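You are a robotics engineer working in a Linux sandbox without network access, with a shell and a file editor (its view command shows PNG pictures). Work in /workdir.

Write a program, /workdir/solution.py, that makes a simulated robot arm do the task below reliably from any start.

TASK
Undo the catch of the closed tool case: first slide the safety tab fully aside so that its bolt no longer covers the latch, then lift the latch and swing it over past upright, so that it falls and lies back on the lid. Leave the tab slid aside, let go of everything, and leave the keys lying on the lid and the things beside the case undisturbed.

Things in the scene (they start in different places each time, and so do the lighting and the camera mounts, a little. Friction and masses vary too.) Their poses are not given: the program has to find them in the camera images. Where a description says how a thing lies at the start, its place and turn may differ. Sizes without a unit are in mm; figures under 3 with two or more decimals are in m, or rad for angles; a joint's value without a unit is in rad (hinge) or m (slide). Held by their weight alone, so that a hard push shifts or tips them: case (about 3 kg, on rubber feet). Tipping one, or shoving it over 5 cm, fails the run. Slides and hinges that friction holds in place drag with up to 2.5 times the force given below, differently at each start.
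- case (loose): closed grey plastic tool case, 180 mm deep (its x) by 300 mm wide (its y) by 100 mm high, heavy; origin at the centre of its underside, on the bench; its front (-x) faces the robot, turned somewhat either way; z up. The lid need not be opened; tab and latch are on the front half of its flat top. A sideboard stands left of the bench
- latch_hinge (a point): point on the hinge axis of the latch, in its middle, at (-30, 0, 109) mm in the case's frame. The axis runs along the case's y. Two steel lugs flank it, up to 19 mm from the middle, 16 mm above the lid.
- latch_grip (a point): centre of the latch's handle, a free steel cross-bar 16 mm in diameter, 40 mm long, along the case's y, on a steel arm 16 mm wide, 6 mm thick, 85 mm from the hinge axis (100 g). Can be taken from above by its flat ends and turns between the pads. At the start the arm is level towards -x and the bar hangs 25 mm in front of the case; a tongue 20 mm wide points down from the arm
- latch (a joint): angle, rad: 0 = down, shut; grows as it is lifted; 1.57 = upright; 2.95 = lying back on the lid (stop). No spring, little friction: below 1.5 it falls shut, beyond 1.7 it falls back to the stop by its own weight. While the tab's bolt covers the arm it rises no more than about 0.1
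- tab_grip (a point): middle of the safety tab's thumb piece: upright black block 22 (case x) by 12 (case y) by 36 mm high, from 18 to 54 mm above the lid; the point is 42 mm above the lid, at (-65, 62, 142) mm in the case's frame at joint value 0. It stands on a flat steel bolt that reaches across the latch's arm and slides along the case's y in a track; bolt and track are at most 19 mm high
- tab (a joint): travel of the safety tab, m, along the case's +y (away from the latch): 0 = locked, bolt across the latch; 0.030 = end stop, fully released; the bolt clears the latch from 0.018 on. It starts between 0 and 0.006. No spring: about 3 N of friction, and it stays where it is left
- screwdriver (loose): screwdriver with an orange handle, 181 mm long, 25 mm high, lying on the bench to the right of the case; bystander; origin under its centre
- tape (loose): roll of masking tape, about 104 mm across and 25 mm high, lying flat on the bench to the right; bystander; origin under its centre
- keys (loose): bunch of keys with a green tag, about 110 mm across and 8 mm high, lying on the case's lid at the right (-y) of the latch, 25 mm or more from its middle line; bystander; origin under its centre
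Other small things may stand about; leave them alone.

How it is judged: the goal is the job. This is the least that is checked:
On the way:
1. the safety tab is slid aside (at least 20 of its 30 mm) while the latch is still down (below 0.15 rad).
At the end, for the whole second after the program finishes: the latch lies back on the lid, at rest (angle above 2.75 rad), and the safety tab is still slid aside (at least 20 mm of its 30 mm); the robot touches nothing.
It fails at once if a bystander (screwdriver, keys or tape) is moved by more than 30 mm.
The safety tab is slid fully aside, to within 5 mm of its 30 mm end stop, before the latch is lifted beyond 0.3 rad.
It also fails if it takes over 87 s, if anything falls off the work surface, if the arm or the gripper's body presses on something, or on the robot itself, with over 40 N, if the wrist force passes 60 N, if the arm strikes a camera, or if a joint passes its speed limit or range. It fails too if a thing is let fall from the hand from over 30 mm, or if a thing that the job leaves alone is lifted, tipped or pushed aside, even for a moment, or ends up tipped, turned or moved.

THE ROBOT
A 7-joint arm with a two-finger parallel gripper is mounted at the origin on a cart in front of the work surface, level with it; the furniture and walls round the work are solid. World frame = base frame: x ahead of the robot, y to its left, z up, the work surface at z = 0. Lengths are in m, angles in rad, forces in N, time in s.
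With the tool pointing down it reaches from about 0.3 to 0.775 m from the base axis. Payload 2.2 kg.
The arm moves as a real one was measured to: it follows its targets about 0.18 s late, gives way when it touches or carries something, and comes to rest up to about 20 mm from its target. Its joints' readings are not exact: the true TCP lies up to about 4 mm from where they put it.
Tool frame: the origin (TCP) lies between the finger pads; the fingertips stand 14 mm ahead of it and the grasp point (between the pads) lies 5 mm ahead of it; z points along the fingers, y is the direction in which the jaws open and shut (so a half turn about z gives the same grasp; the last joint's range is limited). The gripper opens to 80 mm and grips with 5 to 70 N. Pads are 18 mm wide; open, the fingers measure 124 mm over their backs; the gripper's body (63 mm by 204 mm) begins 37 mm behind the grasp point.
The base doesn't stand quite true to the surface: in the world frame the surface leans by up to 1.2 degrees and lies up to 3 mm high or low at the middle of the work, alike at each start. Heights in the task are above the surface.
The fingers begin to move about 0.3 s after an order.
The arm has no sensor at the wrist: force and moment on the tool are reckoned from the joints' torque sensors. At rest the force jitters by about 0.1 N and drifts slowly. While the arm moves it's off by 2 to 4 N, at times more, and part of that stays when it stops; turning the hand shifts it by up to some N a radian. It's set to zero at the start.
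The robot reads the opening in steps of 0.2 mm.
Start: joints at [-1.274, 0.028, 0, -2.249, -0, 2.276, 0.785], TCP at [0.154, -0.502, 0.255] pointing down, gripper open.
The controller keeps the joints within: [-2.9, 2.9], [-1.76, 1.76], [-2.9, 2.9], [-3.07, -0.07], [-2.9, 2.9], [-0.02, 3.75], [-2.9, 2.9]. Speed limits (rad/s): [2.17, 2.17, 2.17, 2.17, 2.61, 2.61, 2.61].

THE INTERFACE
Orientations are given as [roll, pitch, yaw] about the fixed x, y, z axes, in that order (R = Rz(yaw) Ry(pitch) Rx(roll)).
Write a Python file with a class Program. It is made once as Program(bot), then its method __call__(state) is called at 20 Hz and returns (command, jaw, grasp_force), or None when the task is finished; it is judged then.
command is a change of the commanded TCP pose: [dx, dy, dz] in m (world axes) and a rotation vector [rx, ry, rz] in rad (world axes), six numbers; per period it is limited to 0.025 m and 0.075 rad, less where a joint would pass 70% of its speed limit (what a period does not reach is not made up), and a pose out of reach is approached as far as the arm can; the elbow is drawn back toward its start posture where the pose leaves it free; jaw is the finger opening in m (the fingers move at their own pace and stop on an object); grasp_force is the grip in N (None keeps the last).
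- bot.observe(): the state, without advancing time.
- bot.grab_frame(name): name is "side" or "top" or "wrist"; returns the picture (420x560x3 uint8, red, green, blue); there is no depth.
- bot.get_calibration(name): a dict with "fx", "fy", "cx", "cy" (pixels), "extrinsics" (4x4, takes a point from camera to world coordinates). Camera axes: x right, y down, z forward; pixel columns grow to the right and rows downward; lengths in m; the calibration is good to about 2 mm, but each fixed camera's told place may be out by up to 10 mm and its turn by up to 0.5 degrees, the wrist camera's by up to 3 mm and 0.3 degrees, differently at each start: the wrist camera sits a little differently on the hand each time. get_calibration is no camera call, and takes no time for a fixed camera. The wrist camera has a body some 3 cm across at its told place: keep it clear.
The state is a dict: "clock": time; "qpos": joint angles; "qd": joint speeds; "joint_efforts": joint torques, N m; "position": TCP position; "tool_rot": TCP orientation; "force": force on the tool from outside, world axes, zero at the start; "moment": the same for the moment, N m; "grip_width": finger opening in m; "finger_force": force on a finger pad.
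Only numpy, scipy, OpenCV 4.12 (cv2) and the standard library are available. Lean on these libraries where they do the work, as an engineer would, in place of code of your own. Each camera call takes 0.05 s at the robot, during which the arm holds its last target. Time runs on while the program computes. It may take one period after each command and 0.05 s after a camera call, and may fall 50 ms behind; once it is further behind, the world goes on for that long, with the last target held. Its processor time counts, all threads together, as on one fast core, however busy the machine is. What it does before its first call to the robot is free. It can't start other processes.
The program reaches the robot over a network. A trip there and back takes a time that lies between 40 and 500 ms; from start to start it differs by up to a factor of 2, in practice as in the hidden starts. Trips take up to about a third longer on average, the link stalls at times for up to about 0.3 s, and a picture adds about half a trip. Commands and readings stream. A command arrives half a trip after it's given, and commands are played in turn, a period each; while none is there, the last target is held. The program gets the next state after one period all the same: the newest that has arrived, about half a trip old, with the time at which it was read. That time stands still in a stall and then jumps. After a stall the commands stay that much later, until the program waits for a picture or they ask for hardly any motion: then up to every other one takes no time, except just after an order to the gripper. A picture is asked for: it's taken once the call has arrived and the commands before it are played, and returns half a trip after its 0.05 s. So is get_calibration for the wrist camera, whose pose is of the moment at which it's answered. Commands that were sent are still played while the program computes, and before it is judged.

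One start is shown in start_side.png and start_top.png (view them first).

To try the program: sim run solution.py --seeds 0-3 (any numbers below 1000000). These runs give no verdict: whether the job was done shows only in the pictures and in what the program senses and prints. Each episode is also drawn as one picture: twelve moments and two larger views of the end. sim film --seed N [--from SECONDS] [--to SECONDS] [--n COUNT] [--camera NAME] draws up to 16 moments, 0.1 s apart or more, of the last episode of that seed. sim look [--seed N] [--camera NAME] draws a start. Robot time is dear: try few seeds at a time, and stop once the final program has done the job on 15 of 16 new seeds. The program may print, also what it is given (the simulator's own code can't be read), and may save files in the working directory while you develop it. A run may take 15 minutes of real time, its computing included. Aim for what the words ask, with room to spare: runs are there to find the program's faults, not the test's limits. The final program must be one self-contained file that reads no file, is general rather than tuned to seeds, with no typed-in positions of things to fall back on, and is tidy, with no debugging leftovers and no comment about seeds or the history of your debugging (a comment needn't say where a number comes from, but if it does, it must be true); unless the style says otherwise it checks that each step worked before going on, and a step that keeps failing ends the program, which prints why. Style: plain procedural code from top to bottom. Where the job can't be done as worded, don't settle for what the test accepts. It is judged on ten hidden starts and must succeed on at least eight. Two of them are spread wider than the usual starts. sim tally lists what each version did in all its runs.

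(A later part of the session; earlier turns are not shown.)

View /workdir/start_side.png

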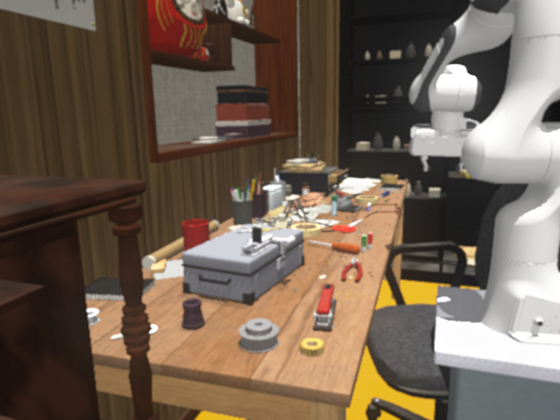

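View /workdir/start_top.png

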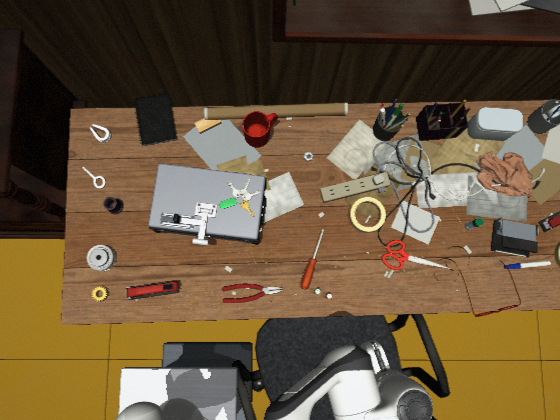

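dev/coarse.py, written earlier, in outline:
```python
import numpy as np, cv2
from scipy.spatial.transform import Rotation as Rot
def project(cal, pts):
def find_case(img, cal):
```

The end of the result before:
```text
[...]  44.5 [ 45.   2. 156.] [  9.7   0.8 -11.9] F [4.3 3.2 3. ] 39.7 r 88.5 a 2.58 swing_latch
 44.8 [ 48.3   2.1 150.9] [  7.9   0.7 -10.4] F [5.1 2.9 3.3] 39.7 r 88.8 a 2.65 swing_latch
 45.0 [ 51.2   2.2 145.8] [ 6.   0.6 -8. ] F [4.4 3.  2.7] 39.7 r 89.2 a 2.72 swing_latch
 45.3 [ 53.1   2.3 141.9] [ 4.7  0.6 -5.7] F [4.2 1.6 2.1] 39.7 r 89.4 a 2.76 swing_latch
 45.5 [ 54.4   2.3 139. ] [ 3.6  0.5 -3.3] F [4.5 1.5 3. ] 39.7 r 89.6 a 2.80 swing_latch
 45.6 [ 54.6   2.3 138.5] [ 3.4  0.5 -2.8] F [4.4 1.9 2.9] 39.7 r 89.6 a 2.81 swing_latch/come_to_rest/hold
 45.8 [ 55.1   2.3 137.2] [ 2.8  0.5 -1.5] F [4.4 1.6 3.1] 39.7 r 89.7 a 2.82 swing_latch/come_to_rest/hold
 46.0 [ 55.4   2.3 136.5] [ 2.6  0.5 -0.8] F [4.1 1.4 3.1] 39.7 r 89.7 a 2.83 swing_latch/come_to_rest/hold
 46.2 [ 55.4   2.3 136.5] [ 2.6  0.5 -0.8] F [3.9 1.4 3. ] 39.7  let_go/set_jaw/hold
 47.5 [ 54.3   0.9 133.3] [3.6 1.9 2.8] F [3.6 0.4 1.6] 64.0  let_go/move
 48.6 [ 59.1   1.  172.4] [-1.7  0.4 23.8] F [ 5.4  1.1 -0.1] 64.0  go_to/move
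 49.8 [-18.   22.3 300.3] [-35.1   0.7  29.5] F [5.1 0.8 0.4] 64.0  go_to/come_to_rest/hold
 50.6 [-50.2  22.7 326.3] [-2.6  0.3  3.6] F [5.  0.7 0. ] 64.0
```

```bash
cd /workdir; sim film --seed 4 --from 36 --to 48.5 --n 12 --camera wrist; sim film --seed 4 --from 13.5 --to 27 --n 6 --camera wrist;  sim film --seed 4 --from 37 --to 47.5 --n 4 --camera side
```

```text
picture: /workdir/pics/part_0_4.png
picture: /workdir/pics/part_1_4.png
picture: /workdir/pics/part_2_4.png
```

View /workdir/pics/part_0_4.png

View /workdir/pics/part_1_4.png

View /workdir/pics/part_2_4.png

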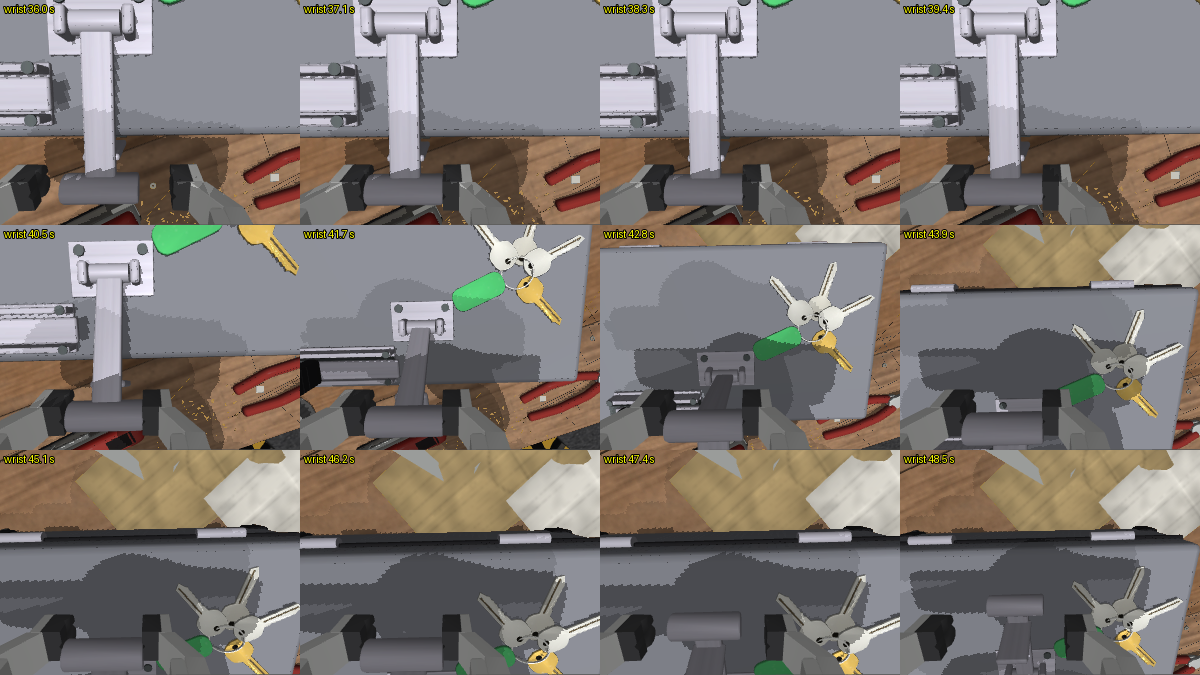

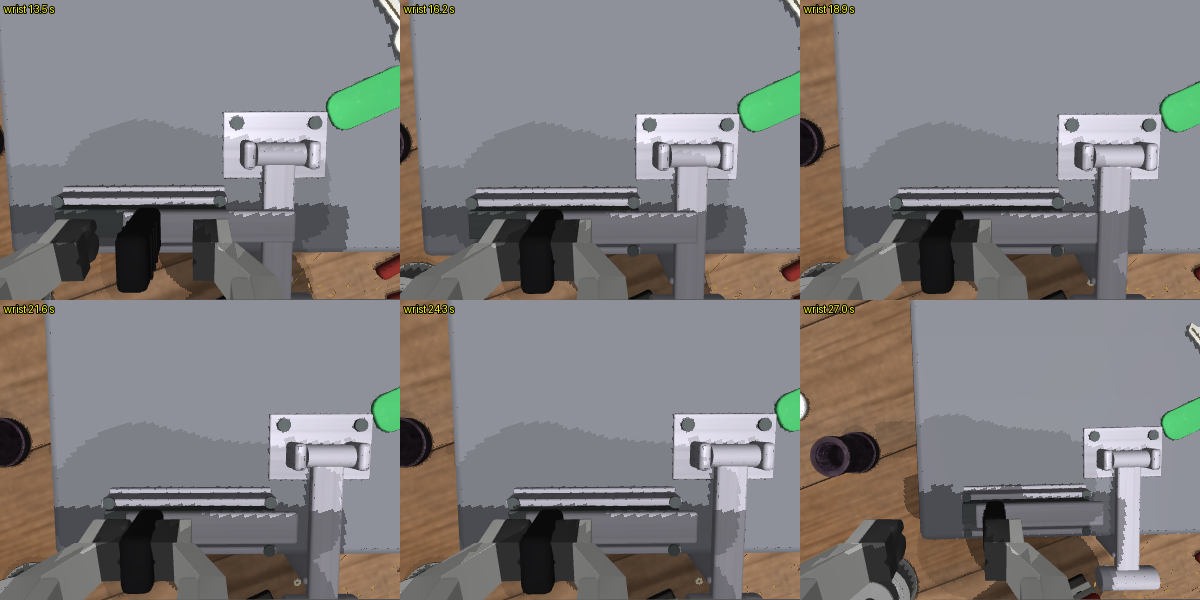

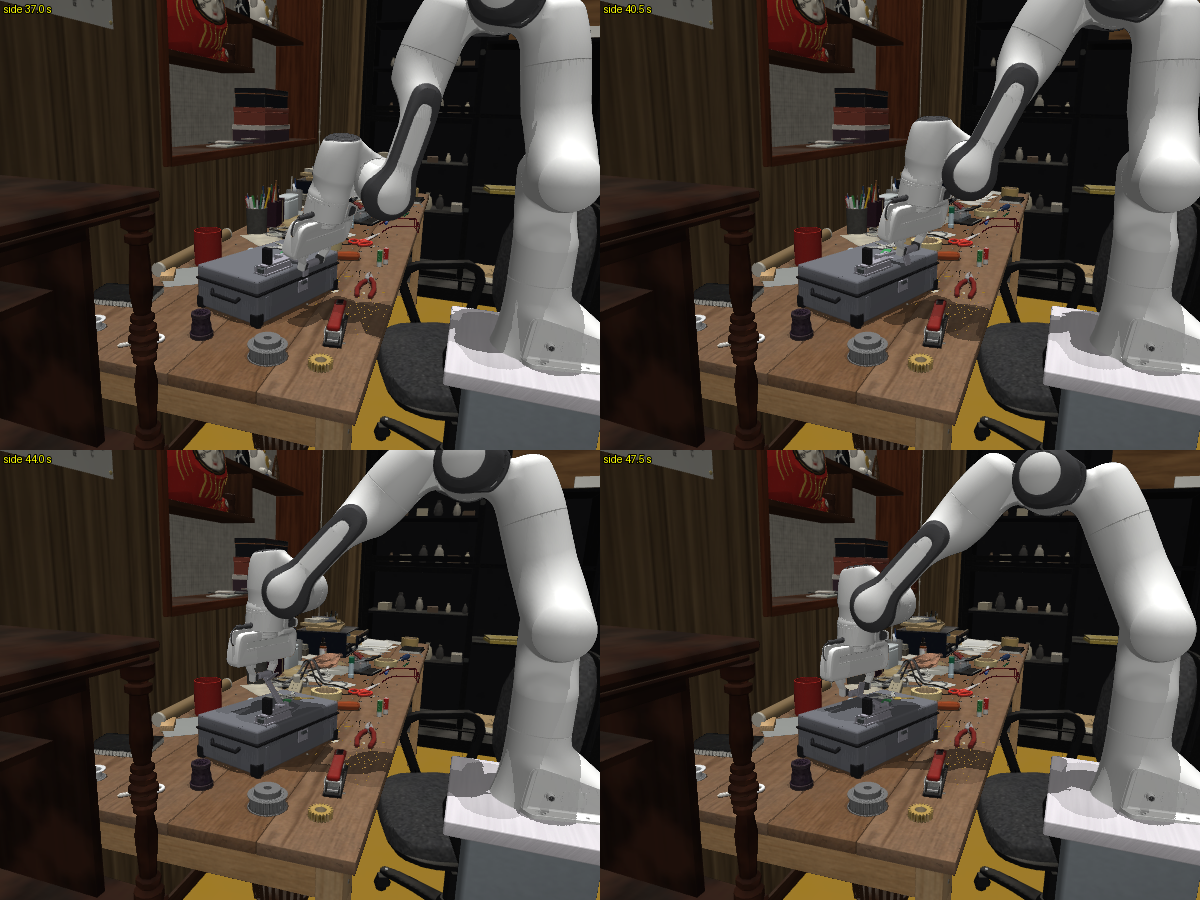

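```bash
cd /workdir; python3 -c "
import cv2,numpy as np
g=lambda i:(255*(i/255.)**.5).astype(np.uint8)
a=cv2.resize(g(cv2.imread('dev/top_0.png'))[:360,:200],None,fx=3,fy=3,interpolation=cv2.INTER_CUBIC)
b=cv2.resize(g(cv2.imread('pics/look_1.png'))[60:420,:200],None,fx=3,fy=3,interpolation=cv2.INTER_CUBIC)
c=cv2.resize(g(cv2.imread('dev/top_12.png'))[:360,:200],None,fx=3,fy=3,interpolation=cv2.INTER_CUBIC)
cv2.imwrite('/tmp/m.png',np.hstack([a,b,c]))"
```

View /tmp/m.png

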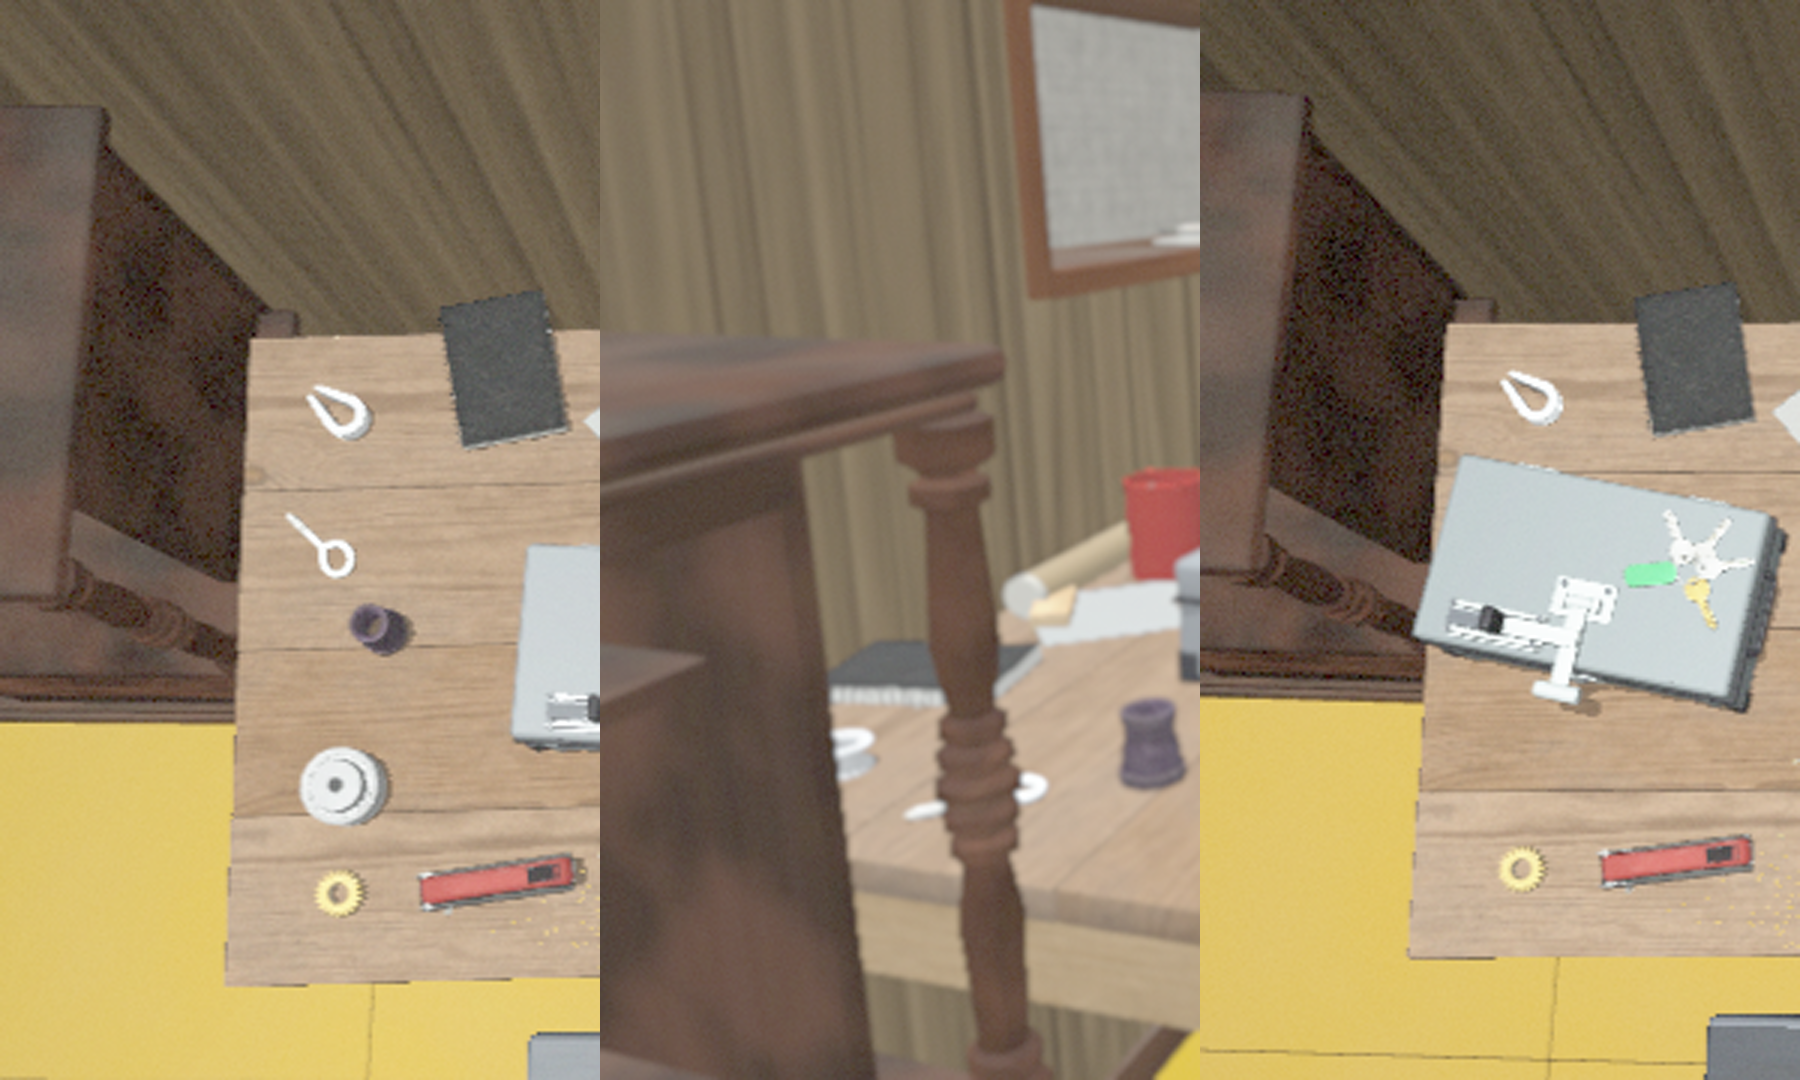

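```bash
cd /workdir; cat > dev/c.py <<'E'
import numpy as np,sys
sys.path.insert(0,'dev')
from coarse import project
from scipy.optimize import least_squares
top={'fx': 502.54, 'fy': 502.54, 'cx': 285.185, 'cy': 215.436, 'extrinsics': np.array([[-0.0001, -0.9886,  0.1503,  0.377 ],[-0.9998, -0.0026, -0.0179, -0.2307],[ 0.0181, -0.1503, -0.9885,  1.4531],[0,0,0,1]])}
side={'fx':458.9,'fy':458.9,'cx':281.8,'cy':212.8,'extrinsics':np.array([[-0.947 , -0.0719,  0.313 ,  0.1434],[-0.3212,  0.1995, -0.9258,  0.9546],[ 0.0041, -0.9773, -0.212 ,  0.3853],[0,0,0,1]])}
r=least_squares(lambda p:np.r_[project(top,p)-[68/3,600/3],project(side,p)-[403/3,60+355/3]],[.5,.4,.3]);print(r.x,r.fun)
r2=least_squares(lambda p:project(top,np.r_[p,r.x[2]])-[105/3,107/3],[.5,.4]);print(r2.x)
for uv in ((226/3,985/3),(251/3,338/3)): print(least_squares(lambda p:project(top,np.r_[p,0])-uv,[.5,.4]).x)
E
python3 dev/c.py
```

```text
[0.58678906 0.36017474 0.28637181] [ 0.65090505  1.06742153 -0.76594808 -0.29307112]
[1.00018136 0.36373678]
[0.27577536 0.33237008]
[0.90789617 0.34690412]
```

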